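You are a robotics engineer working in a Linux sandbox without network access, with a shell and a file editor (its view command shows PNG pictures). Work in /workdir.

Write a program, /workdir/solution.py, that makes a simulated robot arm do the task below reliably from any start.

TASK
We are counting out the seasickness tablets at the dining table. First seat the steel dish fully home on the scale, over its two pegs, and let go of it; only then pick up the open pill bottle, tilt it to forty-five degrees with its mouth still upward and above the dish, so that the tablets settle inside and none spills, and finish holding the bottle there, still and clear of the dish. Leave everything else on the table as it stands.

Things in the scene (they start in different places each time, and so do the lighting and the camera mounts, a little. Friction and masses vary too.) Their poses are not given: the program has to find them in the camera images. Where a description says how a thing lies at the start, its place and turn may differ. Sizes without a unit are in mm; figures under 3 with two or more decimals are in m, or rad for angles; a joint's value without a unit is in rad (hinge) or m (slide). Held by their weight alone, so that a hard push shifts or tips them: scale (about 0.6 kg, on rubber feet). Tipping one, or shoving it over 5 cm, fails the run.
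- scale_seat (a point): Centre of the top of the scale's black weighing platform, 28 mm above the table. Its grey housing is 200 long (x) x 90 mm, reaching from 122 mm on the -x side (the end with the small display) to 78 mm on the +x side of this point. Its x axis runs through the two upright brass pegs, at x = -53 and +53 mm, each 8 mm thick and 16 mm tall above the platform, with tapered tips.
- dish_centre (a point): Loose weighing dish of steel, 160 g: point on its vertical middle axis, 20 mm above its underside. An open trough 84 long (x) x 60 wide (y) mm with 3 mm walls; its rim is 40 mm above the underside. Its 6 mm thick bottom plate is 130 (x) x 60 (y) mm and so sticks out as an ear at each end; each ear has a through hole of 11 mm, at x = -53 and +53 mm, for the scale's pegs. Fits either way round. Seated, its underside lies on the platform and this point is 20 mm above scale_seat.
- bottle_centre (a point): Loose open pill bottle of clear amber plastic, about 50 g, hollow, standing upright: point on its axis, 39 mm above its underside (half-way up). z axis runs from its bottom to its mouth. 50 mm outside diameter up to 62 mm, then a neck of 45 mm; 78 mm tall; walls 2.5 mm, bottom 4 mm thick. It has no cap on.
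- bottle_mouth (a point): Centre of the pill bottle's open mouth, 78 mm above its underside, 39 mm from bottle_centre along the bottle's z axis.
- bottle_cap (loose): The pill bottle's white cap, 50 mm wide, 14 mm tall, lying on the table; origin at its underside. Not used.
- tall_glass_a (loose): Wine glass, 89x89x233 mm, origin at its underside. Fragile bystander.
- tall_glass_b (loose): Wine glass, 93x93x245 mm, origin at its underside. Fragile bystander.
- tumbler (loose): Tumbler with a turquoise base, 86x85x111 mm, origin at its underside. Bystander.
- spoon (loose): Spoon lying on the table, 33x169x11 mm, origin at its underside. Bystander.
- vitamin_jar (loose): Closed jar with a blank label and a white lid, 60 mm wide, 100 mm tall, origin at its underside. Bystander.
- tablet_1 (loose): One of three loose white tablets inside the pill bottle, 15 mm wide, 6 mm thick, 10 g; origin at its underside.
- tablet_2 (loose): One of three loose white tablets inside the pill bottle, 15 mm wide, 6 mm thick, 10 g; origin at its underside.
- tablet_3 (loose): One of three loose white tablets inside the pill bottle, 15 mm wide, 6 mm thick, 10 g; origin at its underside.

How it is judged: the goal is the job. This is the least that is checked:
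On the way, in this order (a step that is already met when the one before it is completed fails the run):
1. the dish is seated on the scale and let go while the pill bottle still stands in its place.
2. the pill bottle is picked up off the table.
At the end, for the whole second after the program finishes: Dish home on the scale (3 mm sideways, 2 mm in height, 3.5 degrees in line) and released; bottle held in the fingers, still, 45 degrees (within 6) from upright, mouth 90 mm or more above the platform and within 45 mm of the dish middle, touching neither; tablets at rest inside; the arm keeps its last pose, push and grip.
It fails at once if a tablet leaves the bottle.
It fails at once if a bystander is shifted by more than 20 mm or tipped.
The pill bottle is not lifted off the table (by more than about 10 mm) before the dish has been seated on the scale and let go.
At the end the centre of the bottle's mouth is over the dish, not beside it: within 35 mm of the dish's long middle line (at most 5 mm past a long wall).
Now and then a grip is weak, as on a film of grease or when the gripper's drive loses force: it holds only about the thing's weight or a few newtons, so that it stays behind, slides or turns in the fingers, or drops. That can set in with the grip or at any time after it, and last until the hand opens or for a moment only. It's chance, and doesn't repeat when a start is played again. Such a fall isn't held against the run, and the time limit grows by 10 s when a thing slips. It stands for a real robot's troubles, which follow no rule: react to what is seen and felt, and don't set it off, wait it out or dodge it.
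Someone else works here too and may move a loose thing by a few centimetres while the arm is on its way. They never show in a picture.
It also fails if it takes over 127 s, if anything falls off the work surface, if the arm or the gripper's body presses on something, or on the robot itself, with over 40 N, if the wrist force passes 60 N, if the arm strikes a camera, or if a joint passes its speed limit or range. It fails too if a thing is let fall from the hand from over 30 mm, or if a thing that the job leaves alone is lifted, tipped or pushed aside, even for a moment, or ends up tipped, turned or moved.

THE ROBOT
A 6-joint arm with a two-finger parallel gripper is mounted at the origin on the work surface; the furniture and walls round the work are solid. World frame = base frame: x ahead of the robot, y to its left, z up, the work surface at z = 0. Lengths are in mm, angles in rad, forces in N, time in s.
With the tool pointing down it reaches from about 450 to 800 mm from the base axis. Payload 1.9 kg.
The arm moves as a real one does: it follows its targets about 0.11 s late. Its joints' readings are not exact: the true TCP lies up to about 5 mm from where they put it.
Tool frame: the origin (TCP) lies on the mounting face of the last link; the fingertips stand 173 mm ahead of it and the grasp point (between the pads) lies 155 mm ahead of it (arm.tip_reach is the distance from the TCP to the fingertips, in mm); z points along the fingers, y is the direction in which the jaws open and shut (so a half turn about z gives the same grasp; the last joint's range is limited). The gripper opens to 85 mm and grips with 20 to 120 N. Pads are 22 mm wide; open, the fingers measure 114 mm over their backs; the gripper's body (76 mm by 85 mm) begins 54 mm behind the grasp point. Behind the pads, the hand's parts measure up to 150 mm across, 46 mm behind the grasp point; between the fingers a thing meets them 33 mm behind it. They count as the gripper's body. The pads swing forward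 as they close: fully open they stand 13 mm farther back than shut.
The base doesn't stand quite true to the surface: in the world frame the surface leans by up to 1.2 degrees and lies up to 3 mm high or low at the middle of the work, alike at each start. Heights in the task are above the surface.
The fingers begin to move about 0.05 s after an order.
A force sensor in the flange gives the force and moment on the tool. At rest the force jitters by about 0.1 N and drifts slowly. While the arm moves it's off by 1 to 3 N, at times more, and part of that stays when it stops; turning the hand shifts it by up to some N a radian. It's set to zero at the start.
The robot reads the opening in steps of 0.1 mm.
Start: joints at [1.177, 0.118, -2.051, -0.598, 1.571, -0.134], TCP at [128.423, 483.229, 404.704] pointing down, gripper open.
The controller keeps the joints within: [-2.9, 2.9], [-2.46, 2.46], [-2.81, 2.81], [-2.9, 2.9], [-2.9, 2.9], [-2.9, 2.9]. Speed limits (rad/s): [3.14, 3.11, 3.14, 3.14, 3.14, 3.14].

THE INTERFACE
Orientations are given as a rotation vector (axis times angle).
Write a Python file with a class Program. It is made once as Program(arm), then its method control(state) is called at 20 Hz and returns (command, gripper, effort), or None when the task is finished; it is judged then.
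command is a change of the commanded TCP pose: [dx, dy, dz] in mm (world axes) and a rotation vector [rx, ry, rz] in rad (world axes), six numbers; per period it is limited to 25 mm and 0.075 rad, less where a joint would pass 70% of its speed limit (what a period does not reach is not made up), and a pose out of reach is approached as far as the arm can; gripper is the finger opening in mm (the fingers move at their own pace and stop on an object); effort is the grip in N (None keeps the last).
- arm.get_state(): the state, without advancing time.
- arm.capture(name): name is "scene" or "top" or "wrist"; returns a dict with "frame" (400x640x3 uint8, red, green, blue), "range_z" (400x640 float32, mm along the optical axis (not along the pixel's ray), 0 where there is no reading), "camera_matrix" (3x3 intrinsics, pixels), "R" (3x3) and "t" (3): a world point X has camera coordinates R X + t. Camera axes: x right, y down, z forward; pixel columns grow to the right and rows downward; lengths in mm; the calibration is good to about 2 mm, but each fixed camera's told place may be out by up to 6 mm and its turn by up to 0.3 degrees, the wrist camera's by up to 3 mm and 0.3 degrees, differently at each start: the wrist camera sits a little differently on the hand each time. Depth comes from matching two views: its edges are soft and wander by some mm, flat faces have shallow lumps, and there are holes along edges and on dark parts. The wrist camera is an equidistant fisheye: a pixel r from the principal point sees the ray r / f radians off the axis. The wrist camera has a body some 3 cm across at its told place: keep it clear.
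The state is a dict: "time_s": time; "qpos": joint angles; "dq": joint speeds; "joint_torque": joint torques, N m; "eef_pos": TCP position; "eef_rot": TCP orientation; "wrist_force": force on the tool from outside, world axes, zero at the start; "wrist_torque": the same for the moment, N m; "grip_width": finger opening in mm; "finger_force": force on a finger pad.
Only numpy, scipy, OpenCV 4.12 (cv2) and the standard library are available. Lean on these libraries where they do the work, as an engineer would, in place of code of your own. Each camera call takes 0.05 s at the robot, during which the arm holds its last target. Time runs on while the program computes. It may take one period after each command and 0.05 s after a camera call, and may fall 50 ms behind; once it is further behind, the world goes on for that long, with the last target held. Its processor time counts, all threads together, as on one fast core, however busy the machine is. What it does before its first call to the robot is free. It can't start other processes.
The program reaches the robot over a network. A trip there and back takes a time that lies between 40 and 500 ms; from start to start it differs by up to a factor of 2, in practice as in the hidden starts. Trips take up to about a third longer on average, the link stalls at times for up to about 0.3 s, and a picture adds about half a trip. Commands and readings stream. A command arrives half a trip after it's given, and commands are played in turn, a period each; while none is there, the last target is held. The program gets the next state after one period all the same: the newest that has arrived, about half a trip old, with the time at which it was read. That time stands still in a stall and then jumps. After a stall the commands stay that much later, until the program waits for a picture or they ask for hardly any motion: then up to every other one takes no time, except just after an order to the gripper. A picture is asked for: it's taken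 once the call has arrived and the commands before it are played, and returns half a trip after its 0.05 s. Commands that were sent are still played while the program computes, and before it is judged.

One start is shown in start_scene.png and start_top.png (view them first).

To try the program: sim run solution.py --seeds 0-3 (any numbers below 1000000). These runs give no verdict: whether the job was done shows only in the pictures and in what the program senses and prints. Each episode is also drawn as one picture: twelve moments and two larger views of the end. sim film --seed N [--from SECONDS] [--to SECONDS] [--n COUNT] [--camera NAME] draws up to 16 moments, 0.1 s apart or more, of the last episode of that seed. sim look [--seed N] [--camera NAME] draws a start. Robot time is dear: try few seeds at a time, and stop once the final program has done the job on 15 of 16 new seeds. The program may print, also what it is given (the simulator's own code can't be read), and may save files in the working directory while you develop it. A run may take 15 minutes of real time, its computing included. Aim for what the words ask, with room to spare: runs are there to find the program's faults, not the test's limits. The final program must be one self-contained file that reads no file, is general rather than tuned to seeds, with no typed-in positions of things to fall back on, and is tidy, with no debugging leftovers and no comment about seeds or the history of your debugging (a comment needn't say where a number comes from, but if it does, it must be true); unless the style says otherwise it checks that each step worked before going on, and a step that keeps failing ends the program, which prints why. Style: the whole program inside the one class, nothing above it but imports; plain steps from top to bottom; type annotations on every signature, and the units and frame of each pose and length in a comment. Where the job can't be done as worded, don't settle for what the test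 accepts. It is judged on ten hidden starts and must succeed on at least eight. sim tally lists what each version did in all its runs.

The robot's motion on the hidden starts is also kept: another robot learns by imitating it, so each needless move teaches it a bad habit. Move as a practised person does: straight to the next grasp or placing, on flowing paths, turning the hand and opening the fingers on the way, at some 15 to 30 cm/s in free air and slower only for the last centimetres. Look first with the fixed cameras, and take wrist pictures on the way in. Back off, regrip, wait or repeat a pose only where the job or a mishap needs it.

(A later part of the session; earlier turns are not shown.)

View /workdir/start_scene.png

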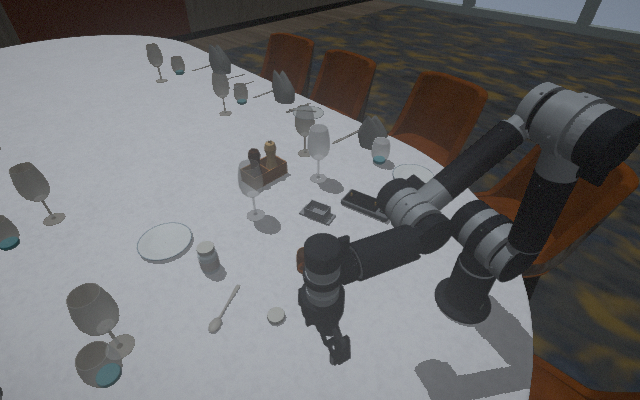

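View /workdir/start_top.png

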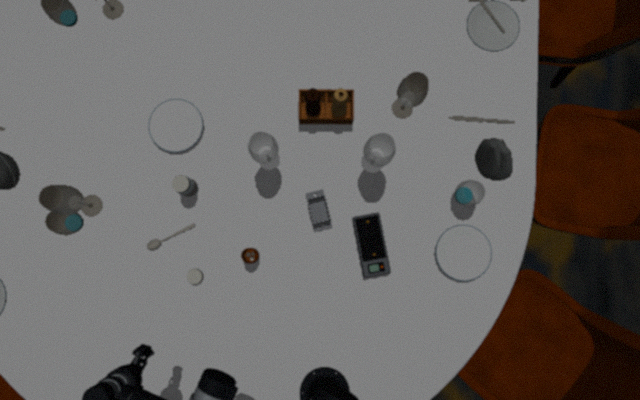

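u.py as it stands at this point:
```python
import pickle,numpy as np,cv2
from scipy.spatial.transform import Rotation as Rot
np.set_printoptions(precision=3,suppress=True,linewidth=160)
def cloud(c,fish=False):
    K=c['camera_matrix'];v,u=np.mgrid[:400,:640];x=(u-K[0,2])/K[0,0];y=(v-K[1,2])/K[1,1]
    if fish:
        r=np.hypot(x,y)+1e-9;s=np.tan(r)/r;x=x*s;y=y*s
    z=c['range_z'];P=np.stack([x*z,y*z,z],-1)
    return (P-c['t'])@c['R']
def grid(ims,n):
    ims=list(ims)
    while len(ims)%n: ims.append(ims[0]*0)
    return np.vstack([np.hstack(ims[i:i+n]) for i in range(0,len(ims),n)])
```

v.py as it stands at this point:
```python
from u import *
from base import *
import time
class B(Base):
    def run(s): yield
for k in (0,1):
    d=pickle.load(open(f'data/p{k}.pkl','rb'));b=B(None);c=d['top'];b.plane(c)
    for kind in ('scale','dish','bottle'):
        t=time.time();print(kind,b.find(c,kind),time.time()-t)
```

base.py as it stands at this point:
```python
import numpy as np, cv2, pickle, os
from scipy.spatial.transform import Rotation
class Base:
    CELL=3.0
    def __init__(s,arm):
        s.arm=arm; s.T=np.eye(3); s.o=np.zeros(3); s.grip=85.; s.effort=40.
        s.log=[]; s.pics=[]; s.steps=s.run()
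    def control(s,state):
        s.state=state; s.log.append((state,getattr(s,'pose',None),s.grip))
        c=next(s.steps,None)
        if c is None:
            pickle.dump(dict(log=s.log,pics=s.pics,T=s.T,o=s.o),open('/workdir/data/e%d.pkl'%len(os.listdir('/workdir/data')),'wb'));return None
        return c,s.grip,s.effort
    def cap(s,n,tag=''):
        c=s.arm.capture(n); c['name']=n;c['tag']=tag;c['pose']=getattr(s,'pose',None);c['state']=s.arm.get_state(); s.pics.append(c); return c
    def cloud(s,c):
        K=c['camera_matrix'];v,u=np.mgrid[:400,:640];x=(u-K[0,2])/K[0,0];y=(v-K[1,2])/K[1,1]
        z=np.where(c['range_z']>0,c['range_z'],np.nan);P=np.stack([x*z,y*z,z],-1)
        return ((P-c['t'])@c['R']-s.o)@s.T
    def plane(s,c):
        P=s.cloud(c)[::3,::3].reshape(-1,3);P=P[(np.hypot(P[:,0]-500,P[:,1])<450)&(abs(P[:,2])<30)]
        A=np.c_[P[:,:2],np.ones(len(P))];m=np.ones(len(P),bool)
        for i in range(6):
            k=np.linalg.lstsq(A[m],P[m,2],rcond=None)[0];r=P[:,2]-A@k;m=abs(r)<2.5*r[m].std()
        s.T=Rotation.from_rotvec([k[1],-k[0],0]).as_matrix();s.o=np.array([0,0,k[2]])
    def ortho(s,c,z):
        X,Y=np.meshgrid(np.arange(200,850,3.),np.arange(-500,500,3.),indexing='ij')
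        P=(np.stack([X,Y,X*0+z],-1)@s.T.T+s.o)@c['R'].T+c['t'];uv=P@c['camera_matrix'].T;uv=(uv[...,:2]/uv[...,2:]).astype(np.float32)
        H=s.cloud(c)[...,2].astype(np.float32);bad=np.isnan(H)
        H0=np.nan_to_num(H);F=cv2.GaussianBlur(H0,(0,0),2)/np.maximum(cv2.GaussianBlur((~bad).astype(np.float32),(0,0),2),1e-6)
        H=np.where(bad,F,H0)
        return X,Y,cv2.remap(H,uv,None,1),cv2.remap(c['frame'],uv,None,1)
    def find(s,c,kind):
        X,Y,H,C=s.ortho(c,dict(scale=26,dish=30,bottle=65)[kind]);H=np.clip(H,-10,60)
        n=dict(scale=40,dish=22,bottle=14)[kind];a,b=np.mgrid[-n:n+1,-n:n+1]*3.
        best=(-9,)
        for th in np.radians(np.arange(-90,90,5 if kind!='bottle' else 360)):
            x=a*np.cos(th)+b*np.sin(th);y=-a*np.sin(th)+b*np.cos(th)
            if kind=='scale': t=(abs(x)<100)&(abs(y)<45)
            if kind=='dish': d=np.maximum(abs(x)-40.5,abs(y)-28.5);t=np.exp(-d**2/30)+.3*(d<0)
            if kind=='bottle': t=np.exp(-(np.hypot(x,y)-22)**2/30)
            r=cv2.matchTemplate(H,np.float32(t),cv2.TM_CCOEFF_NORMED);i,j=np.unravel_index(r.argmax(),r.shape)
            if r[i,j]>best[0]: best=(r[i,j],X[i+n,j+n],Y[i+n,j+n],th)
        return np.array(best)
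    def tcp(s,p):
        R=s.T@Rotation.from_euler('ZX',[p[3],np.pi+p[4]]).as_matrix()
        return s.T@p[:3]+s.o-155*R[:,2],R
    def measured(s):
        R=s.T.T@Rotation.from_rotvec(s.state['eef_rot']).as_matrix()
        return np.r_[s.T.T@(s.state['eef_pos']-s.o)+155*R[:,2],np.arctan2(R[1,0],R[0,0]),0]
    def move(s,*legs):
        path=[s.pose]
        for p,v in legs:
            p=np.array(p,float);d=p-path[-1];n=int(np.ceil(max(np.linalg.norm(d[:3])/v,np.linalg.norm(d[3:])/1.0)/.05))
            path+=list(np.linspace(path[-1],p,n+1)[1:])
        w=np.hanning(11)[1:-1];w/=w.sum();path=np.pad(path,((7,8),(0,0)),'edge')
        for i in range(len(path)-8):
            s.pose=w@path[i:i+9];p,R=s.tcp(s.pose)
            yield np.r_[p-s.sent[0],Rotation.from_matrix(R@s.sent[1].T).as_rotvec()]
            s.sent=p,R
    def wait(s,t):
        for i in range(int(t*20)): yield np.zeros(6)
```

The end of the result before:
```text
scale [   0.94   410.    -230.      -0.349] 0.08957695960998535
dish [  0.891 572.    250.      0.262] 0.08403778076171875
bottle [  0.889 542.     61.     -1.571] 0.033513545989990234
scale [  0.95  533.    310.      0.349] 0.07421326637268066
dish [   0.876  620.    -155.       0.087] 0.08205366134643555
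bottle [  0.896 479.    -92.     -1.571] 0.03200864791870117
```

```bash
cd /workdir; python3 - <<'E'
t=open('base.py').read()
t=t.replace("        z=np.where(c['range_z']","        if c.get('name')=='wrist':\n            r=np.hypot(x,y)+1e-9;k=np.tan(r)/r;x=x*k;y=y*k\n        z=np.where(c['range_z']")
open('base.py','w').write(t)
E
cat > ex.py <<'E'
class Program(Base):
    def rect(s,c,p,lo,hi,r):
        P=s.cloud(c).reshape(-1,3);P=P[(np.hypot(*(P[:,:2]-p[:2]).T)<r)&(P[:,2]>lo)&(P[:,2]<hi)]
        (x,y),(w,h),a=cv2.minAreaRect(P[:,:2].astype(np.float32));a=np.radians(a+(90 if h>w else 0));a=(a+np.pi/2)%np.pi-np.pi/2
        print('rect',x,y,w,h,a);return x,y,a
    def run(s):
        c=s.cap('top');s.plane(c)
        _,sx,sy,sa=s.find(c,'scale');_,dx,dy,da=s.find(c,'dish');_,bx,by,_=s.find(c,'bottle')
        sx+=22*np.cos(sa);sy+=22*np.sin(sa)
        s.pose=s.measured();s.sent=s.tcp(s.pose)
        yield from s.move(([dx-20,dy,200,da,0],250),([dx,dy,110,da,0],250))
        c=s.cap('wrist','d110');yield from s.wait(.5);s.cap('wrist','d110b')
        dx,dy,da=s.rect(c,[dx,dy],22,46,75)
        yield from s.move(([dx,dy,70,da,0],150));s.cap('wrist','d70')
        yield from s.move(([dx,dy,27,da,0],80));s.grip=40
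        yield from s.wait(1.5);s.cap('wrist','grip')
        yield from s.move(([dx,dy,130,da,0],200));s.cap('wrist','lift')
        ex,ey=np.array([np.cos(sa),np.sin(sa)]),np.array([-np.sin(sa),np.cos(sa)]);S=np.array([sx,sy])
        yield from s.move(([*(S+ey*110),130,sa,0],250));s.cap('wrist','side')
        yield from s.move(([*(S),130,sa,0],250));s.cap('wrist','above')
        yield from s.move(([*(S),85,sa,0],150));s.cap('wrist','near');s.cap('top');s.cap('scene')
        yield from s.move(([*(S),130,sa,0],250),([dx,dy,130,da,0],250),([dx,dy,35,da,0],150))
        yield from s.wait(.5);f0=s.state['wrist_force'][2]
        for i in range(70):
            if s.state['wrist_force'][2]-f0>6: break
            s.pose=s.pose-[0,0,.2,0,0];p,R=s.tcp(s.pose);yield np.r_[p-s.sent[0],0,0,0];s.sent=p,R
        yield from s.wait(.7)
        s.grip=85;yield from s.wait(1)
        yield from s.move(([dx,dy,150,da,0],200),([bx,by,150,-.3,0],250));c=s.cap('wrist','b150')
        bx,by,_=s.rect(c,[bx,by],40,85,50)
        yield from s.move(([bx,by,110,-.3,0],200));c=s.cap('wrist','b110')
        yield from s.move(([bx,by,55,-.3,0],100));s.grip=30
        yield from s.wait(1.5);s.cap('wrist','bgrip')
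        yield from s.move(([bx,by,130,-.3,0],200));s.cap('wrist','blift')
        yield from s.move(([sx,sy,150,-.3,np.pi/4],200));yield from s.wait(1);s.cap('wrist','btilt');s.cap('top');s.cap('scene')
E
cat base.py ex.py > explore.py; sim run explore.py --seeds 0; ls data
```

```text
seed 0: stopped at 7.25 s: the force at the wrist passed 60 N (7.25 s, 0.12 s of it while the program computed)
  peaks (forces smoothed over 0.04 s; joint_speed as a share of its limit): {'wrist_N': 60.19, 'joint_speed': 0.18}
  printed:
    rect 568.4387817382812 235.610595703125 95.4724349975586 94.94467163085938 0.2881243024109055
seed 0 drawn, picture: /workdir/pics/film_3_0.png
1 run
p0.pkl
p1.pkl
```

View /workdir/pics/film_3_0.png

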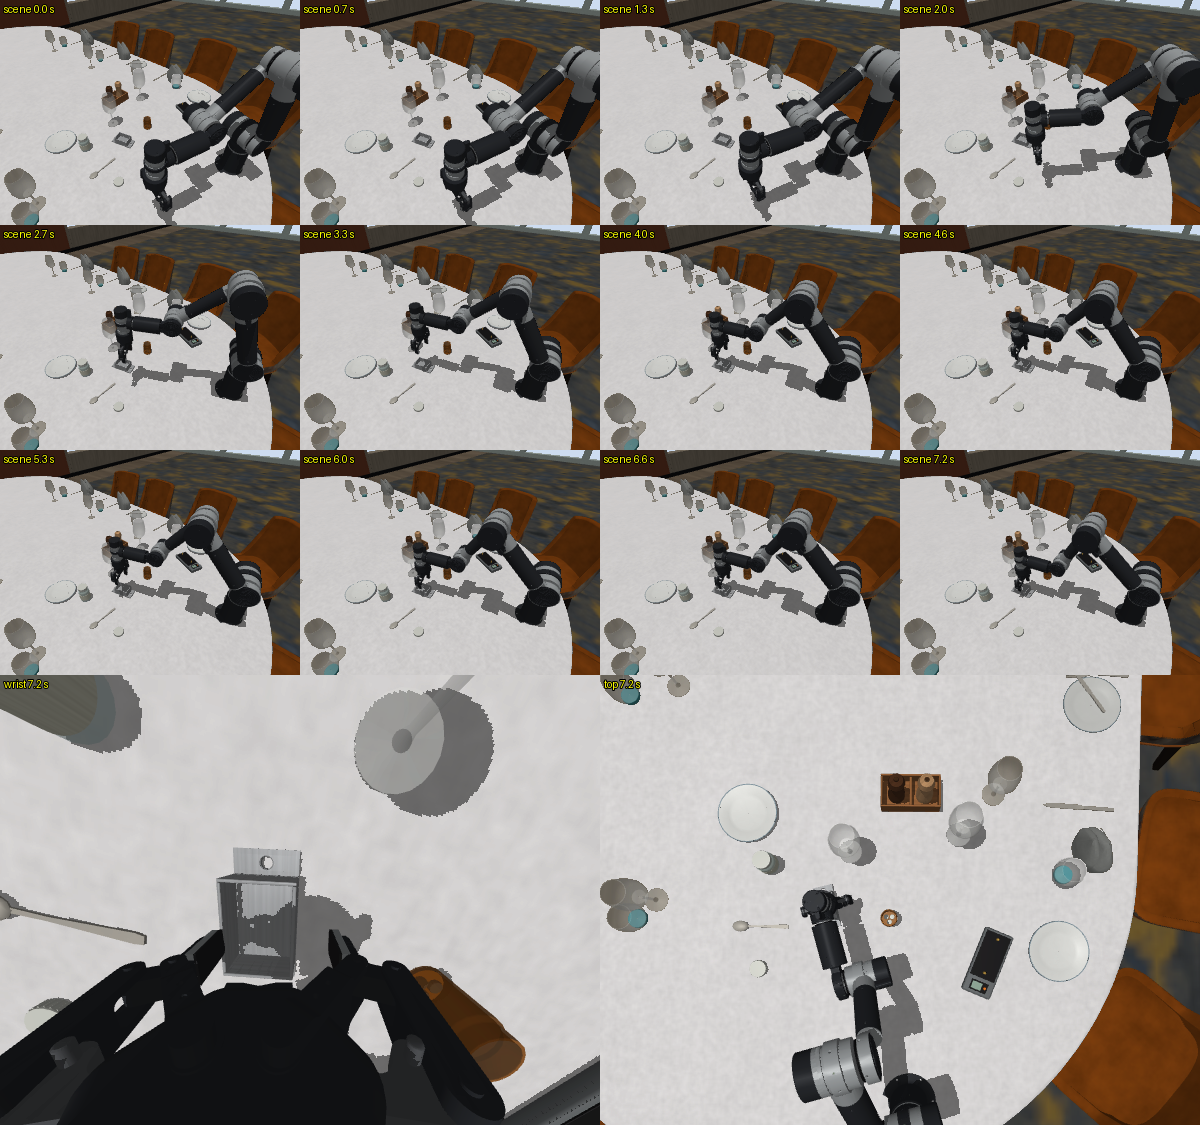

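```bash
cd /workdir; python3 - <<'E'
t=open('base.py').read()
t=t.replace("s.pics.append(c); return c","s.pics.append(c); pickle.dump(c,open('/workdir/data/last_%s_%s.pkl'%(n,tag),'wb')); return c")
open('base.py','w').write(t)
t=open('ex.py').read()
i=t.index("        (x,y),(w,h)");j=t.index("    def run")
t=t[:i]+'''        from scipy.optimize import least_squares
        def f(q):
            d=P[:,:2]-q[:2];x=d@[np.cos(q[2]),np.sin(q[2])];y=d@[-np.sin(q[2]),np.cos(q[2])]
            return np.maximum(abs(x)-40.5,abs(y)-28.5) if len(p)==3 else np.hypot(x,y)-21.5
        o=least_squares(f,np.r_[p,0][:3],loss='cauchy',f_scale=2);print(p,o.x,len(P),np.median(abs(o.fun)));return o.x
'''+t[j:]
t=t.replace("s.rect(c,[dx,dy],22","s.rect(c,[dx,dy,da],22").replace("[bx,by],40,85","[bx,by],55,85")
open('ex.py','w').write(t)
E
cat base.py ex.py > explore.py; sim run explore.py --seeds 0; ls data
```

```text
seed 0: ran (39.58 s, 0.32 s of it while the program computed)
  peaks (forces smoothed over 0.04 s; joint_speed as a share of its limit): {'wrist_N': 13.15, 'joint_speed': 0.33}
  printed:
    [np.float64(572.0), np.float64(250.0), np.float64(0.2617993877991494)] [5.70598225e+02 2.48583020e+02 2.87747304e-01] 3583 0.6724310809000258
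    [np.float64(542.0), np.float64(61.0)] [539.8846342   58.68171207 -72.3057483 ] 2041 0.9551490961856643
seed 0 drawn, picture: /workdir/pics/film_4_0.png
1 run
e17.pkl
last_scene_.pkl
last_top_.pkl
last_wrist_above.pkl
last_wrist_b110.pkl
last_wrist_b150.pkl
last_wrist_bgrip.pkl
last_wrist_blift.pkl
last_wrist_btilt.pkl
last_wrist_d110.pkl
last_wrist_d110b.pkl
last_wrist_d70.pkl
last_wrist_grip.pkl
last_wrist_lift.pkl
last_wrist_near.pkl
last_wrist_side.pkl
p0.pkl
p1.pkl
```

```bash
cd /workdir; rm data/last*; cat > v.py <<'E'
from u import *
d=pickle.load(open('data/e17.pkl','rb'))
W=[c for c in d['pics'] if c['name']=='wrist' and c['tag']!='d110b']
def lab(c):
    a=c['frame'][...,::-1].copy();cv2.putText(a,c['tag'],(5,20),0,.7,(0,0,255),2);return a
cv2.imwrite('a.png',grid([lab(c) for c in W],3))
def dep(c):
    h=cv2.applyColorMap(np.clip((c['range_z']-80)*1.3,0,255).astype(np.uint8),cv2.COLORMAP_TURBO);h[c['range_z']==0]=0;return h
cv2.imwrite('b.png',grid([dep(c) for c in W],3))
for s,p,g in d['log'][1::2]:
    R=d['T'].T@Rot.from_rotvec(s['eef_rot']).as_matrix();m=d['T'].T@(s['eef_pos']-d['o'])+155*R[:,2]
    print('%.2f'%s['time_s'],np.round(p[:3],1),np.round(m-p[:3],1),np.round(s['wrist_force'],1),g,round(s['grip_width'],1),round(s['finger_force'],1))
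E
python3 v.py
```

View /workdir/a.png

View /workdir/b.png

View /workdir/pics/film_4_0.png

```text
0.56 [124.3 485.2 236.2] [-0.2  0.1  0. ] [-0.4 -0.1  0.1] 85.0 85.4 0.0
0.66 [127.6 483.4 235.9] [-3.5  1.9  0.3] [-0.2  0.  -0. ] 85.0 85.4 0.0
0.76 [138.3 477.5 235. ] [-14.2   7.8   1.2] [-0.   0.2  0.2] 85.0 85.4 0.0
0.86 [156.4 467.6 233.5] [-32.3  17.8   2.7] [-0.  -0.4  0.2] 85.0 85.4 0.0
0.96 [177.6 455.9 231.7] [-53.5  29.4   4.5] [-0.2  0.1  0.5] 85.0 85.0 0.0
1.06 [199.  444.1 229.9] [-73.7  40.8   6.3] [-1.   0.7  0.2] 85.0 85.0 0.0
1.17 [220.4 432.4 228. ] [-86.7  47.8   6.9] [-0.8  0.8 -0.6] 85.0 85.0 0.0
1.26 [241.8 420.6 226.2] [-93.9  51.6   7.5] [-0.8  0.5 -0. ] 85.0 85.0 0.0
1.37 [263.1 408.8 224.4] [-93.5  51.2   7.6] [-0.1  2.  -0.6] 85.0 85.0 0.0
1.46 [284.5 397.1 222.6] [-95.3  52.    7.8] [ 0.6 -0.3 -1. ] 85.0 85.0 0.0
1.57 [305.9 385.3 220.8] [-93.5  50.9   7.9] [ 0.3 -0.1 -0.2] 85.0 85.0 0.0
1.67 [327.3 373.5 219. ] [-93.6  50.8   9.4] [ 1.8 -0.7  0.2] 85.0 85.0 0.0
1.77 [348.7 361.8 217.2] [-93.7  50.9  10.5] [ 1.3  0.8 -0.5] 85.0 85.0 0.0
1.86 [370.1 350.  215.4] [-96.1  51.2   9.8] [ 2.4 -1.5 -0.2] 85.0 85.0 0.0
1.97 [391.5 338.2 213.6] [-95.7  49.    7.7] [ 2.8 -1.5 -0.5] 85.0 85.0 0.0
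2.07 [412.9 326.5 211.8] [-95.9  49.1   7.7] [ 2.5 -1.6 -0.6] 85.0 85.0 0.0
2.16 [434.3 314.7 210. ] [-97.9  50.2   8. ] [ 1.8 -0.8 -0.5] 85.0 85.0 0.0
2.26 [455.7 302.9 208.1] [-98.1  50.2   8. ] [ 3.2 -0.9  0.5] 85.0 85.0 0.0
2.37 [477.1 291.2 206.3] [-96.6  49.3   7.9] [ 2.1 -1.4 -0.7] 85.0 85.0 0.0
2.46 [498.5 279.4 204.5] [-98.5  50.5   8.2] [ 3.1 -1.7 -0.7] 85.0 85.0 0.0
2.56 [519.7 267.8 202.5] [-98.1  50.6   8.9] [ 3.3 -2.   0.4] 85.0 85.0 0.0
2.66 [538.6 257.8 197.5] [-95.   49.2  12.9] [ 3.6 -2.1  0.1] 85.0 85.0 0.0
2.76 [551.8 251.9 185.4] [-87.   43.3  23.3] [ 4.6 -1.3 -1.2] 85.0 85.0 0.0
2.86 [559.3 250.1 166.1] [-73.3  33.3  40.8] [ 3.7 -3.1  0.2] 85.0 85.0 0.0
2.96 [564.5 250.  144. ] [-57.2  21.8  61. ] [ 3.8 -2.9  0.4] 85.0 85.0 0.0
3.06 [568.7 250.  124.9] [-41.2  11.1  77. ] [ 5.  -3.6  1.5] 85.0 85.0 0.0
3.17 [571.2 250.  113.7] [-27.8   2.4  77.5] [ 4.2 -4.  -0.3] 85.0 85.0 0.0
3.26 [572.  250.  110.2] [-19.4  -0.8  66. ] [ 5.2 -3.7  0.8] 85.0 85.0 0.0
3.92 [572. 250. 110.] [-2.8 -1.3  1.7] [ 4.3 -3.8 -0.5] 85.0 85.0 0.0
4.01 [572. 250. 110.] [-2.8 -1.3  1.4] [ 4.5 -3.4 -0.1] 85.0 85.0 0.0
4.12 [572. 250. 110.] [-2.9 -1.4  0.8] [ 4.5 -4.  -0.1] 85.0 85.0 0.0
4.21 [572. 250. 110.] [-2.9 -1.5  0.5] [ 4.4 -3.8 -0.1] 85.0 85.0 0.0
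4.32 [572. 250. 110.] [-3.  -1.5  0.3] [ 4.5 -3.3 -0.1] 85.0 85.0 0.0
5.10 [572.  250.  109.9] [-2.9 -1.5  0.4] [ 4.2 -3.8 -0.3] 85.0 85.0 0.0
5.20 [571.9 249.9 107.8] [-2.6 -1.3  2.7] [ 4.  -3.8 -0.4] 85.0 85.0 0.0
5.28 [571.7 249.7 101.2] [-2.4 -1.1  9.3] [ 4.5 -3.8 -0.2] 85.0 85.0 0.0
5.39 [571.3 249.3  90. ] [-2.  -0.7 20.5] [ 4.1 -3.9  0. ] 85.0 85.0 0.0
5.50 [570.9 248.9  78.8] [-1.5 -0.3 31.6] [ 3.9 -4.  -0.4] 85.0 85.0 0.0
5.59 [570.7 248.7  72.2] [-0.7  0.1 37.7] [ 3.5 -3.7  0.2] 85.0 85.0 0.0
5.69 [570.6 248.6  70.1] [ 0.8  0.5 36.4] [ 4.6 -3.9  1.2] 85.0 85.0 0.0
6.34 [570.6 248.6  69.9] [-2.2 -1.6  0.6] [ 4.7 -3.6 -0.3] 85.0 85.0 0.0
6.45 [570.6 248.6  68.7] [-2.4 -1.6  1.6] [ 4.3 -3.4 -0.1] 85.0 85.0 0.0
6.55 [570.6 248.6  64.8] [-2.5 -1.7  5.4] [ 4.5 -3.6  0. ] 85.0 85.0 0.0
6.65 [570.6 248.6  58.2] [-2.5 -1.7 12. ] [ 4.3 -3.6 -0.3] 85.0 85.0 0.0
6.75 [570.6 248.6  50.5] [-2.5 -1.7 19.8] [ 4.7 -3.3  0.4] 85.0 85.0 0.0
6.84 [570.6 248.6  42.6] [-2.1 -1.6 28. ] [ 4.3 -3.5  0.2] 85.0 85.0 0.0
6.94 [570.6 248.6  35.2] [-1.7 -1.4 33.6] [ 4.3 -3.5  0.6] 85.0 85.0 0.0
7.05 [570.6 248.6  29.8] [-2.  -1.6 32.2] [ 4.5 -4.2  0.8] 85.0 85.0 0.0
7.14 [570.6 248.6  27.4] [-2.3 -1.9 26.9] [ 4.4 -3.4  1. ] 85.0 85.0 0.0
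7.24 [570.6 248.6  27. ] [-2.5 -2.  18.9] [ 4.9 -3.3 -0.6] 85.0 85.0 0.0
7.35 [570.6 248.6  27. ] [-2.6 -2.2 10.5] [ 5.  -3.4  0.6] 40 85.0 0.0
7.44 [570.6 248.6  27. ] [-3.  -2.4  4.4] [ 4.  -3.3 -0.6] 40 85.0 0.0
7.54 [570.6 248.6  27. ] [-3.2 -2.6  0.6] [ 4.7 -2.7 -0.1] 40 85.0 0.0
7.65 [570.6 248.6  27. ] [-3.1 -2.5 -0.2] [ 4.6 -3.7 -0.1] 40 83.6 0.0
7.74 [570.6 248.6  27. ] [-3.  -2.5 -0.1] [ 4.6 -3.4  0.1] 40 71.6 0.0
7.84 [570.6 248.6  27. ] [-2.6 -2.4  0.4] [ 8.2 -5.1  5.1] 40 59.4 46.3
7.95 [570.6 248.6  27. ] [-2.5 -2.4  0.3] [ 4.6 -3.5 -0.5] 40 59.4 46.5
8.04 [570.6 248.6  27. ] [-2.5 -2.4  0.3] [ 4.2 -3.5 -0.4] 40 59.4 46.5
8.15 [570.6 248.6  27. ] [-2.5 -2.3  0.3] [ 4.2 -3.4 -0.5] 40 59.4 46.5
8.24 [570.6 248.6  27. ] [-2.4 -2.   0.5] [ 4.3 -3.6 -1.6] 40 59.4 46.3
8.34 [570.6 248.6  27. ] [-2.4 -1.7  0.6] [ 4.1 -3.5 -1.4] 40 59.4 46.3
8.45 [570.6 248.6  27. ] [-2.4 -1.5  0.7] [ 4.4 -3.5 -1.5] 40 59.4 46.3
8.54 [570.6 248.6  27. ] [-2.3 -1.4  0.7] [ 4.5 -3.7 -1.8] 40 59.4 46.3
8.64 [570.6 248.6  27. ] [-2.3 -1.4  0.8] [ 4.  -3.8 -2. ] 40 59.4 46.3
8.74 [570.6 248.6  27. ] [-2.4 -1.5  0.6] [ 4.2 -3.9 -1.9] 40 59.4 46.3
9.41 [570.6 248.6  28. ] [-2.5 -1.5 -0.5] [ 4.2 -3.6 -1.9] 40 59.4 46.3
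9.50 [570.6 248.6  33.8] [-2.5 -1.5 -6.3] [ 4.  -3.8 -2.2] 40 59.4 46.3
9.60 [570.6 248.6  46.7] [ -2.5  -1.5 -19.2] [ 4.4 -3.8 -1.8] 40 59.4 46.3
9.70 [570.6 248.6  64.5] [ -2.5  -1.5 -37. ] [ 4.2 -3.9 -1.7] 40 59.4 46.3
9.80 [570.6 248.6  83.2] [ -2.7  -1.6 -55.9] [ 5.  -3.4  1.3] 40 59.4 46.7
9.90 [570.6 248.6 101.7] [ -3.5  -1.8 -73.1] [ 3.7 -3.4 -3.7] 40 59.4 46.3
10.01 [570.6 248.6 117.6] [ -3.2  -1.5 -77.5] [ 3.8 -2.9 -4. ] 40 59.4 46.3
10.10 [570.6 248.6 126.9] [ -3.   -1.2 -71.1] [ 5.  -3.7 -2.3] 40 59.4 46.3
10.19 [570.6 248.6 129.8] [ -3.5  -1.1 -57.2] [ 4.1 -2.5 -2.2] 40 59.4 46.3
10.85 [570.5 248.4 130. ] [-3.4  0.1 -0.3] [ 4.4 -3.5 -2.3] 40 59.4 46.3
10.96 [569.6 244.7 130. ] [-2.5  3.8 -0.3] [ 4.4 -3.6 -2.4] 40 59.4 46.3
11.05 [566.4 232.7 130. ] [ 0.9 15.5 -0.2] [ 4.6 -3.5 -2.1] 40 59.4 46.3
11.15 [560.9 212.5 130. ] [ 6.7 35.3  0. ] [ 4.2 -3.6 -2.7] 40 59.4 46.3
11.26 [554.6 188.8 130. ] [13.3 58.5  0.2] [ 3.8 -3.9 -2.4] 40 59.4 46.3
11.36 [548.2 164.9 130. ] [20.  79.8  1.4] [ 4.4 -2.7 -2. ] 40 59.4 46.3
11.46 [541.8 140.9 130. ] [23.5 93.8  1.2] [ 5.5 -3.1 -2.5] 40 59.4 46.3
11.55 [535.4 117.  130. ] [ 25.3 102.5   0.7] [ 4.6 -2.7 -2.5] 40 59.4 46.3
11.65 [529.   93.1 130. ] [ 25.8 104.6   0.8] [ 5.2 -3.7 -1. ] 40 59.4 46.2
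11.76 [522.6  69.2 130. ] [ 25.2 102.6   0.9] [ 4.7 -4.7 -1.5] 40 59.4 46.2
11.85 [516.2  45.3 130. ] [ 25.6 104.6   1. ] [ 4.1 -5.1 -1.4] 40 59.4 46.2
11.95 [509.9  21.3 130. ] [ 25.5 104.7   1. ] [ 6.3 -5.3 -2.8] 40 59.4 46.2
12.06 [503.5  -2.6 130. ] [ 24.9 102.9   1. ] [ 5.  -3.9 -2.8] 40 59.4 46.2
12.16 [497.1 -26.5 130. ] [ 24.8 102.9   1. ] [ 4.8 -4.6 -2.9] 40 59.4 46.2
12.26 [490.7 -50.4 130. ] [ 24.7 103.    1. ] [ 4.8 -3.9 -2.2] 40 59.4 46.2
12.36 [484.3 -74.4 130. ] [ 24.9 104.2   1. ] [ 5.6 -4.6 -3.1] 40 59.4 46.2
12.45 [477.9 -98.  130. ] [ 25.5 106.7   1. ] [ 3.4 -5.5 -1.2] 40 59.4 46.2
12.56 [ 472.5 -118.3  130. ] [ 23.9 101.2   1. ] [ 4.7 -4.6 -2.2] 40 59.4 46.2
12.65 [ 469.3 -130.3  130. ] [21.1 91.2  1. ] [ 5.  -5.9 -1.7] 40 59.4 46.2
12.75 [ 468.4 -133.9  130. ] [15.6 71.   1. ] [ 3.5 -6.9 -1.3] 40 59.4 46.2
13.41 [ 468.2 -134.4  130. ] [-4.1 -0.6  1.2] [ 4.3 -7.5 -2.3] 40 59.4 46.2
13.51 [ 466.9 -137.9  130. ] [-2.9  2.9  1.2] [ 4.4 -7.1 -2.1] 40 59.4 46.2
13.61 [ 462.8 -149.4  130. ] [ 1.3 14.3  1.2] [ 4.5 -6.9 -2. ] 40 59.4 46.2
13.72 [ 455.7 -168.8  130. ] [ 8.4 33.7  1.2] [ 4.2 -7.1 -2.2] 40 59.4 46.2
13.82 [ 447.4 -191.6  130. ] [16.6 56.5  1.2] [ 4.8 -7.1 -2.2] 40 59.4 46.2
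13.92 [ 439.5 -213.3  130. ] [23.8 76.2  1.1] [ 4.2 -6.6 -2.3] 40 59.4 46.2
14.00 [ 433.7 -229.2  130. ] [27.1 85.5  0.9] [ 5.1 -5.4 -1.5] 40 59.4 46.3
14.11 [ 431.1 -236.3  130. ] [23.3 75.2  0.7] [ 4.9 -6.1 -1.5] 40 59.4 46.2
14.21 [ 430.7 -237.5  130. ] [15.8 55.   0.8] [ 5.4 -7.  -1.4] 40 59.4 46.2
14.87 [ 430.7 -237.5  129.2] [-4.5 -0.9  1.5] [ 4.4 -6.8 -2.5] 40 59.4 46.2
14.95 [ 430.7 -237.5  124.6] [-4.5 -0.9  6.1] [ 4.5 -7.1 -2.6] 40 59.4 46.2
15.05 [ 430.7 -237.5  114.2] [-4.5 -0.9 16.4] [ 4.7 -7.3 -2.1] 40 59.4 46.2
15.17 [ 430.7 -237.5  100.8] [-4.4 -0.9 29.7] [ 4.3 -7.  -2.1] 40 59.4 46.2
15.27 [ 430.7 -237.5   90.4] [-4.6 -0.8 39.2] [ 4.7 -7.3 -1.7] 40 59.4 46.2
15.37 [ 430.7 -237.5   85.8] [-3.5 -1.6 41.4] [ 4.5 -7.4 -1.7] 40 59.4 46.2
15.46 [ 430.7 -237.5   85. ] [-2.5 -2.3 36.1] [ 5.  -6.8 -0.4] 40 59.4 46.2
17.19 [ 430.7 -237.5   86.2] [-4.4 -0.8 -0.8] [ 4.4 -7.2 -1.7] 40 59.4 46.2
17.30 [ 430.7 -237.5   93.2] [-4.4 -0.8 -7.8] [ 4.2 -7.3 -2. ] 40 59.4 46.2
17.39 [ 431.  -236.3  107.5] [ -4.9  -2.2 -22.1] [ 4.8 -7.6 -1.8] 40 59.4 46.2
17.49 [ 433.2 -228.9  121.8] [ -7.1  -9.6 -36.5] [ 4.4 -7.5 -2. ] 40 59.4 46.2
17.58 [ 437.9 -212.5  128.8] [-11.7 -26.1 -43.2] [ 4.2 -7.2 -2.7] 40 59.4 46.2
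17.69 [ 444.3 -190.1  130. ] [-18.9 -48.  -41.2] [ 4.3 -7.1 -3.2] 40 59.4 46.2
17.79 [ 451.2 -166.4  130. ] [-27.5 -70.5 -32.2] [ 4.3 -7.6 -3.2] 40 59.4 46.2
17.89 [ 458.  -142.7  130. ] [-33.3 -92.4 -16.5] [ 4.6 -7.1 -2. ] 40 59.4 46.2
17.99 [ 464.8 -119.   130. ] [ -35.8 -106.    -3.7] [ 3.4 -7.4 -1.8] 40 59.4 46.2
18.09 [471.6 -95.2 130. ] [ -35.  -112.     2.5] [ 3.7 -8.5 -0.8] 40 59.4 46.2
18.18 [478.5 -71.5 130. ] [ -35.8 -114.6    2.5] [ 3.8 -8.5 -2.9] 40 59.4 46.2
18.30 [485.3 -47.8 130. ] [ -35.  -110.3    1.5] [ 5.6 -7.3 -1.8] 40 59.4 46.2
18.40 [492.1 -24.1 130. ] [ -34.6 -110.3    1.5] [ 5.1 -6.5 -1.7] 40 59.4 46.2
18.48 [498.9  -0.4 130. ] [ -36.2 -114.1    1.2] [ 4.6 -7.5 -3. ] 40 59.4 46.2
18.59 [505.8  23.3 130. ] [ -36.7 -111.7    1.2] [ 3.3 -5.7 -1.5] 40 59.4 46.2
18.70 [512.6  47.  130. ] [ -35.4 -110.     2.4] [ 5.4 -6.7 -2.3] 40 59.4 46.2
18.80 [519.4  70.7 130. ] [ -35.1 -110.2    2.5] [ 4.5 -5.  -1.9] 40 59.4 46.2
18.89 [526.2  94.5 130. ] [ -35.5 -112.2    2.4] [ 5.2 -5.5 -1.8] 40 59.4 46.2
19.00 [533.1 118.2 130. ] [ -34.6 -110.4    2.4] [ 4.1 -7.  -2.3] 40 59.4 46.2
19.10 [539.9 141.9 130. ] [ -34.3 -110.5    2.5] [ 4.4 -5.7 -1.9] 40 59.4 46.2
19.19 [546.7 165.6 130. ] [ -34.6 -112.6    2.5] [ 3.6 -5.  -1.5] 40 59.4 46.2
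19.29 [553.5 189.3 130. ] [ -34.3 -112.7    2.5] [ 3.7 -5.6 -2.4] 40 59.4 46.2
19.39 [560.3 212.8 129.9] [ -34.  -112.6    2.7] [ 4.5 -4.9 -2.6] 40 59.4 46.2
19.50 [566.1 232.9 127.6] [ -32.  -107.1    4.9] [ 4.6 -4.6 -2. ] 40 59.4 46.2
19.60 [569.5 244.7 120.3] [-28.3 -95.3  12.3] [ 5.1 -4.2 -2.8] 40 59.4 46.2
19.69 [570.5 248.4 107.9] [-22.8 -77.3  24.7] [ 4.4 -4.8 -3. ] 40 59.4 46.2
19.79 [570.6 248.6  93.5] [-15.8 -54.   39.2] [ 3.8 -3.8 -2.4] 40 59.4 46.2
19.90 [570.6 248.6  78.8] [ -8.4 -30.2  52.9] [ 3.2 -3.9 -1.6] 40 59.4 46.2
20.00 [570.6 248.6  64.2] [ -3.7 -14.4  62.9] [ 5.4 -2.5 -0.9] 40 59.4 46.2
20.09 [570.6 248.6  50.4] [-2.8 -7.6 66.2] [ 5.  -3.4 -1.9] 40 59.4 46.2
20.19 [570.6 248.6  40.3] [-1.1 -5.3 63.7] [ 4.6 -3.6 -1. ] 40 59.4 46.2
20.30 [570.6 248.6  35.8] [ 0.  -5.1 53.3] [ 4.5 -3.2 -1.2] 40 59.4 46.2
20.40 [570.6 248.6  35. ] [-0.1 -5.4 39.2] [ 4.1 -3.6 -1.6] 40 59.4 46.2
20.49 [570.6 248.6  35. ] [-0.  -5.6 26. ] [ 3.4 -3.7 -2.3] 40 59.4 46.2
20.59 [570.6 248.6  35. ] [-0.3 -5.5 13.3] [ 5.4 -3.9 -2.7] 40 59.4 46.2
20.69 [570.6 248.6  35. ] [-1.2 -4.4  4.7] [ 5.  -3.6 -2.5] 40 59.4 46.2
20.80 [570.6 248.6  35. ] [-1.9 -3.1  1.5] [ 4.3 -3.8 -2.1] 40 59.4 46.2
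20.89 [570.6 248.6  35. ] [-2.  -2.2  1.5] [ 4.3 -4.1 -1.8] 40 59.4 46.2
20.99 [570.6 248.6  34.6] [-2.1 -1.7  2. ] [ 4.2 -3.7 -2. ] 40 59.4 46.2
21.10 [570.6 248.6  34.2] [-2.3 -1.5  2.1] [ 4.2 -3.5 -1.6] 40 59.4 46.2
21.19 [570.6 248.6  33.8] [-2.4 -1.4  2.1] [ 4.6 -3.8 -1.7] 40 59.4 46.2
21.29 [570.6 248.6  33.4] [-2.5 -1.4  2.3] [ 4.7 -3.5 -2.1] 40 59.4 46.2
21.39 [570.6 248.6  33. ] [-2.5 -1.4  2.4] [ 4.2 -3.7 -1.5] 40 59.4 46.2
21.49 [570.6 248.6  32.6] [-2.6 -1.4  2.3] [ 4.1 -3.4 -1.9] 40 59.4 46.2
21.59 [570.6 248.6  32.2] [-2.6 -1.4  2.3] [ 4.5 -3.8 -2.2] 40 59.4 46.2
21.70 [570.6 248.6  31.8] [-2.6 -1.5  2.2] [ 4.2 -3.7 -2.2] 40 59.4 46.2
21.79 [570.6 248.6  31.4] [-2.6 -1.5  2.2] [ 4.6 -3.1 -2. ] 40 59.4 46.2
21.90 [570.6 248.6  31. ] [-2.7 -1.5  2.2] [ 4.4 -3.4 -1.9] 40 59.4 46.2
21.99 [570.6 248.6  30.6] [-2.7 -1.5  2.2] [ 4.6 -3.6 -1.8] 40 59.4 46.2
22.09 [570.6 248.6  30.2] [-2.7 -1.5  2.2] [ 4.4 -3.4 -1.6] 40 59.4 46.2
22.20 [570.6 248.6  29.8] [-2.7 -1.5  2.1] [ 4.5 -3.5 -1.9] 40 59.4 46.2
22.28 [570.6 248.6  29.4] [-2.7 -1.5  2.2] [ 4.5 -3.5 -2. ] 40 59.4 46.2
22.39 [570.6 248.6  29. ] [-2.8 -1.5  2.1] [ 4.3 -3.6 -2. ] 40 59.4 46.2
22.49 [570.6 248.6  28.6] [-2.8 -1.6  2.1] [ 4.4 -3.4 -2. ] 40 59.4 46.2
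22.59 [570.6 248.6  28.2] [-2.8 -1.6  2.1] [ 4.5 -3.5 -1.4] 40 59.4 46.2
22.69 [570.6 248.6  27.8] [-2.8 -1.6  2. ] [ 4.3 -3.6 -1.9] 40 59.4 46.2
22.79 [570.6 248.6  27.4] [-2.9 -1.6  2. ] [ 4.5 -3.4 -2.1] 40 59.4 46.2
22.89 [570.6 248.6  27. ] [-2.9 -1.6  2. ] [ 4.7 -3.1 -1.6] 40 59.4 46.2
23.00 [570.6 248.6  26.6] [-2.9 -1.6  1.9] [ 4.4 -3.7 -1.8] 40 59.4 46.2
23.10 [570.6 248.6  26.2] [-3.  -1.7  1.9] [ 4.3 -3.4 -1.8] 40 59.4 46.2
23.20 [570.6 248.6  25.8] [-3.  -1.7  1.9] [ 4.1 -3.5 -1.8] 40 59.4 46.2
23.30 [570.6 248.6  25.4] [-3.  -1.7  1.9] [ 3.8 -3.6  0.5] 40 59.4 46.6
23.39 [570.6 248.6  25. ] [-2.7 -1.4  2.3] [ 3.8 -3.8  0.1] 40 59.4 46.5
23.49 [570.6 248.6  24.6] [-2.4 -1.2  2.7] [ 3.9 -3.5  2.8] 40 59.4 46.7
23.59 [570.6 248.6  24.4] [-2.1 -1.1  2.9] [ 3.4 -4.3  5.8] 40 59.4 47.1
23.69 [570.6 248.6  24.4] [-1.8 -0.9  2.9] [ 2.2 -5.   7.9] 40 59.4 47.4
23.79 [570.6 248.6  24.4] [-1.6 -0.8  2.9] [ 2.  -4.6  9.9] 40 59.4 47.6
23.89 [570.6 248.6  24.4] [-1.3 -0.7  2.9] [ 1.9 -4.7 11.4] 40 59.4 47.7
24.00 [570.6 248.6  24.4] [-1.1 -0.6  2.9] [ 1.2 -4.9 12.7] 40 59.4 47.9
24.09 [570.6 248.6  24.4] [-1.  -0.6  2.9] [ 1.7 -4.7 12.7] 40 59.4 47.9
24.19 [570.6 248.6  24.4] [-1.  -0.6  2.8] [ 1.5 -4.8 12.6] 40 59.4 47.9
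24.28 [570.6 248.6  24.4] [-1.  -0.6  2.9] [ 1.7 -4.5 12.6] 85 59.4 47.9
24.40 [570.6 248.6  24.4] [-1.  -0.6  2.8] [ 1.6 -4.9 12.4] 85 59.4 47.9
24.49 [570.6 248.6  24.4] [-1.  -0.6  2.8] [ 1.9 -4.6 12.6] 85 59.4 47.9
24.59 [570.6 248.6  24.4] [-1.  -0.6  2.8] [ 1.8 -4.8 13.1] 85 59.4 47.9
24.69 [570.6 248.6  24.4] [-1.2 -0.7  2.4] [ 4.5 -3.4  1. ] 85 65.2 0.0
24.79 [570.6 248.6  24.4] [-1.6 -0.8  1.4] [ 4.  -3.9 -0. ] 85 78.9 0.0
24.90 [570.6 248.6  24.4] [-1.6 -0.9  1.2] [ 4.4 -3.7 -0.1] 85 85.0 0.0
24.99 [570.6 248.6  24.4] [-1.6 -0.9  1.3] [ 4.  -3.7 -0.1] 85 85.0 0.0
25.10 [570.6 248.6  24.4] [-1.6 -0.9  1.2] [ 4.  -3.9 -0. ] 85 85.0 0.0
25.20 [570.6 248.6  24.4] [-1.6 -0.9  1.2] [ 4.3 -3.5  0. ] 85 85.0 0.0
25.30 [570.6 248.6  24.6] [-1.7 -0.9  1. ] [ 4.3 -3.6  0. ] 85 85.0 0.0
25.40 [570.6 248.6  27.6] [-1.9 -0.9 -2.2] [ 4.4 -3.8 -0.1] 85 85.0 0.0
25.49 [570.6 248.6  37.2] [ -2.1  -1.  -12.1] [ 4.8 -3.1 -0. ] 85 85.0 0.0
25.59 [570.6 248.6  53.6] [ -2.4  -1.1 -28.7] [ 4.6 -3.5  0.5] 85 85.0 0.0
25.69 [570.6 248.6  72.7] [ -2.6  -1.2 -47.9] [ 4.2 -3.5  0.6] 85 85.0 0.0
25.79 [570.6 248.6  92. ] [ -3.5  -1.5 -68. ] [ 4.4 -3.6 -0.5] 85 85.0 0.0
25.89 [570.6 248.6 111.4] [ -4.5  -1.7 -83. ] [ 4.3 -3.2 -1.5] 85 85.0 0.0
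25.98 [570.4 247.3 129.6] [ -4.   -0.2 -88.5] [ 3.9 -3.1 -0.3] 85 85.0 0.0
26.09 [569.3 240.1 143. ] [ -3.    7.4 -82. ] [ 4.4 -4.4 -0.1] 85 85.0 0.0
26.18 [566.8 223.9 149. ] [ -1.8  23.4 -71.1] [ 3.8 -3.8 -1. ] 85 85.0 0.0
26.29 [563.4 201.7 150. ] [  1.4  45.9 -51.3] [ 4.2 -3.3 -0.8] 85 85.0 0.0
26.40 [559.9 178.2 150. ] [  4.8  69.6 -30.6] [ 5.  -4.1  0. ] 85 85.0 0.0
26.48 [556.3 154.8 150. ] [  7.9  90.7 -16.7] [ 4.1 -2.9  0.4] 85 85.0 0.0
26.59 [552.7 131.3 150. ] [ 12.  103.4  -2.8] [ 4.1 -2.7  1.5] 85 85.0 0.0
26.70 [549.1 107.9 150. ] [ 11.1 104.9  -0.7] [ 4.2 -2.9 -0.6] 85 85.0 0.0
26.79 [545.8  85.7 150. ] [ 10.4 105.6  -1.4] [ 3.3 -4.1 -0.7] 85 85.0 0.0
26.90 [543.3  69.5 150. ] [ 8.8 96.3 -1.6] [ 4.2 -4.8 -0.7] 85 85.0 0.0
26.92 [542.2  62.3 150. ] [ 9.3 99.7 -1.6] [ 4.7 -4.3 -0.7] 85 85.0 0.0
26.92 [542.  61. 150.] [  9.5 100.9  -1.6] [ 4.7 -4.3 -0.7] 85 85.0 0.0
27.92 [542.   61.  149.1] [-4.2 -0.9  1.4] [ 4.5 -6.9 -0.1] 85 85.0 0.0
28.02 [541.7  60.7 144.2] [-4.  -0.6  6.4] [ 4.3 -6.5 -0.5] 85 85.0 0.0
28.11 [541.1  60.  133.3] [-3.4 -0.1 17.3] [ 4.5 -6.9 -0.6] 85 85.0 0.0
28.22 [540.4  59.3 120.6] [-2.7  0.6 30. ] [ 4.2 -6.6 -0.3] 85 85.0 0.0
28.32 [540.   58.8 112.6] [-2.2  1.1 38.1] [ 4.3 -6.5 -0.5] 85 85.0 0.0
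28.42 [539.9  58.7 110.2] [-1.5  1.2 39.8] [ 3.9 -6.7  1.4] 85 85.0 0.0
29.07 [539.9  58.7 109.9] [-4.1 -0.9  1.3] [ 4.4 -7.5  0.2] 85 85.0 0.0
29.17 [539.9  58.7 108.4] [-4.1 -1.   2.9] [ 4.4 -7.3 -0.1] 85 85.0 0.0
29.27 [539.9  58.7 103.4] [-4.1 -1.   7.7] [ 4.6 -7.1  0.2] 85 85.0 0.0
29.38 [539.9  58.7  94.9] [-4.2 -1.  15.8] [ 4.4 -7.1 -0. ] 85 85.0 0.0
29.47 [539.9  58.7  85. ] [-4.3 -1.  25.5] [ 4.5 -6.8  0.4] 85 85.0 0.0
29.57 [539.9  58.7  75. ] [-3.9 -1.  34.8] [ 4.2 -7.   0.2] 85 85.0 0.0
29.68 [539.9  58.7  65.5] [-3.8 -1.1 40.4] [ 4.4 -7.   0.1] 85 85.0 0.0
29.77 [539.9  58.7  58.6] [-3.9 -1.1 40.7] [ 4.5 -6.5  0.5] 85 85.0 0.0
29.88 [539.9  58.7  55.5] [-4.3 -1.2 33. ] [ 4.7 -6.3 -0.3] 85 85.0 0.0
29.98 [539.9  58.7  55. ] [-4.5 -1.3 23.2] [ 5.1 -6.  -0.3] 85 85.0 0.0
30.07 [539.9  58.7  55. ] [-4.6 -1.4 14.1] [ 4.8 -7.3 -0. ] 30 85.0 0.0
30.15 [539.9  58.7  55. ] [-4.8 -1.5  7. ] [ 4.1 -7.3  0.1] 30 85.0 0.0
30.15 [539.9  58.7  55. ] [-4.8 -1.5  7. ] [ 4.1 -7.3  0.1] 30 85.0 0.0
30.37 [539.9  58.7  55. ] [-4.5 -1.5  0.2] [ 4.7 -7.1  0.1] 30 84.5 0.0
30.48 [539.9  58.7  55. ] [-4.3 -1.5  0.5] [ 4.6 -7.1 -0.3] 30 70.5 0.0
30.57 [539.9  58.7  55. ] [-4.3 -1.5  0.5] [ 4.7 -7.5 -0. ] 30 56.1 0.1
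30.67 [539.9  58.7  55. ] [-4.  -1.6  0.8] [ 5.1 -7.8  9.5] 30 45.0 43.0
30.77 [539.9  58.7  55. ] [-3.9 -1.5  0.9] [ 4.8 -7.5  2.1] 30 45.0 41.6
30.88 [539.9  58.7  55. ] [-3.9 -1.6  0.9] [ 5.  -7.4  2. ] 30 45.0 41.6
30.96 [539.9  58.7  55. ] [-3.9 -1.5  0.9] [ 4.9 -7.6  2.4] 30 45.0 41.6
31.07 [539.9  58.7  55. ] [-3.9 -1.6  0.9] [ 5.  -7.2  2.3] 30 45.0 41.6
31.17 [539.9  58.7  55. ] [-3.9 -1.5  0.9] [ 4.8 -7.4  2.3] 30 45.0 41.6
31.27 [539.9  58.7  55. ] [-3.9 -1.6  0.9] [ 4.9 -7.2  1.9] 30 45.0 41.6
31.38 [539.9  58.7  55. ] [-3.9 -1.5  0.9] [ 4.9 -7.3  1.9] 30 45.0 41.6
31.46 [539.9  58.7  55. ] [-3.9 -1.6  0.9] [ 4.7 -7.2  2.3] 30 45.0 41.6
32.13 [539.9  58.7  56. ] [-3.9 -1.6 -0.1] [ 5.7 -7.2  5.8] 30 45.0 42.2
32.23 [539.9  58.7  61.8] [-3.9 -1.5 -6. ] [ 5.6 -7.2  5.9] 30 45.0 42.2
32.32 [539.9  58.7  74.8] [ -3.9  -1.5 -18.9] [ 5.9 -7.3  5.8] 30 45.0 42.2
32.42 [539.9  58.7  92.5] [ -3.9  -1.6 -36.6] [ 6.1 -7.3  5.9] 30 45.0 42.2
32.53 [539.9  58.7 110.2] [ -4.2  -1.5 -54.4] [ 6.5 -7.2  7.2] 30 45.0 42.5
32.62 [539.9  58.7 123.2] [ -5.8  -1.5 -66.6] [ 4.6 -7.5 -1.7] 30 45.0 41.2
32.72 [539.9  58.7 129. ] [ -7.1  -1.4 -64.6] [ 5.2 -6.9 -1.6] 30 45.0 41.2
32.83 [539.9  58.7 130. ] [ -8.2  -1.2 -49.4] [ 5.  -7.6 -1.5] 30 45.0 41.2
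33.48 [539.5  57.7 130.1] [-4.7  0.2 -0.9] [ 4.7 -6.6 -1.3] 30 45.0 41.2
33.58 [537.4  52.  130.5] [-2.4  5.9 -1. ] [ 4.3 -6.9 -1.2] 30 45.0 41.2
33.68 [532.7  39.2 131.3] [ 2.6 18.7 -1.4] [ 4.7 -7.  -1.4] 30 45.0 41.2
33.77 [526.2  21.7 132.5] [ 9.1 36.2 -2.3] [ 4.9 -6.9 -1.3] 30 45.0 41.2
33.88 [519.4   3.1 133.8] [16.1 54.6 -3.1] [ 4.4 -6.8 -1.4] 30 45.0 41.2
33.98 [512.6 -15.4 135. ] [22.4 70.6 -3.4] [ 5.2 -5.8 -0.8] 30 45.0 41.2
34.08 [505.8 -33.9 136.2] [25.5 79.4 -4.3] [ 5.5 -6.2 -0.1] 30 45.0 41.2
34.19 [498.9 -52.4 137.5] [25.5 80.4 -5. ] [ 4.5 -7.2 -1.9] 30 45.0 41.2
34.29 [492.1 -70.9 138.8] [25.6 80.4 -5.2] [ 4.5 -6.8 -1.2] 30 45.0 41.2
34.38 [485.3 -89.4 140. ] [26.1 81.6 -5.5] [ 3.9 -7.2 -0.4] 30 45.0 41.2
34.49 [ 478.5 -107.9  141.2] [26.  79.9 -5. ] [ 5.1 -6.4 -1.1] 30 45.0 41.2
34.59 [ 471.6 -126.4  142.5] [26.9 79.5 -4.2] [ 4.3 -7.7 -1. ] 30 45.0 41.2
34.68 [ 464.8 -145.   143.8] [27.6 81.8 -4.6] [ 4.9 -7.  -0.5] 30 45.0 41.2
34.78 [ 458.  -163.5  145. ] [27.6 82.7 -5.1] [ 6.  -5.8 -0.3] 30 45.0 41.2
34.88 [ 451.2 -182.   146.2] [25.7 83.7 -7. ] [ 4.2 -5.  -0.4] 30 45.0 41.2
34.99 [ 444.3 -200.5  147.5] [24.9 82.5 -7.4] [ 4.7 -7.  -2. ] 30 45.0 41.2
35.08 [ 437.9 -218.   148.7] [25.4 83.  -7.4] [ 5.8 -7.8 -0.8] 30 45.0 41.2
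35.18 [ 433.2 -230.8  149.5] [23.3 77.4 -7.1] [ 4.6 -6.5 -0. ] 30 45.0 41.2
35.28 [ 431.  -236.5  149.9] [18.8 64.6 -5.5] [ 3.7 -6.2 -0.1] 30 45.0 41.2
35.39 [ 430.7 -237.5  150. ] [12.3 45.3 -2.7] [ 4.9 -6.5 -0.5] 30 45.0 41.2
35.48 [ 430.7 -237.5  150. ] [ 6.3 28.7 -1.4] [ 4.  -7.5 -0.2] 30 45.0 41.2
35.59 [ 430.7 -237.5  150. ] [ 0.5 12.  -0.4] [ 4.8 -8.  -0.6] 30 45.0 41.2
35.68 [ 430.7 -237.5  150. ] [-2.4  3.2  0.2] [ 4.5 -7.7 -0.8] 30 45.0 41.2
35.79 [ 430.7 -237.5  150. ] [-3.9  0.   0. ] [ 4.6 -6.5 -0.3] 30 45.0 41.2
35.89 [ 430.7 -237.5  150. ] [-4.2  0.3 -0.7] [ 4.7 -6.6 -0.3] 30 45.0 41.2
35.99 [ 430.7 -237.5  150. ] [-4.2  0.4 -1.2] [ 4.5 -6.7 -0.1] 30 45.0 41.2
36.08 [ 430.7 -237.5  150. ] [-4.1  0.3 -1.4] [ 4.7 -6.7  0.2] 30 45.0 41.2
36.18 [ 430.7 -237.5  150. ] [-4.   0.2 -1.5] [ 4.8 -6.9 -0.2] 30 45.0 41.2
36.29 [ 430.7 -237.5  150. ] [-3.9  0.2 -1.6] [ 4.9 -6.7 -0.4] 30 45.0 41.2
36.39 [ 430.7 -237.5  150. ] [-3.9  0.2 -1.6] [ 5.1 -6.8 -0.2] 30 45.0 41.2
```

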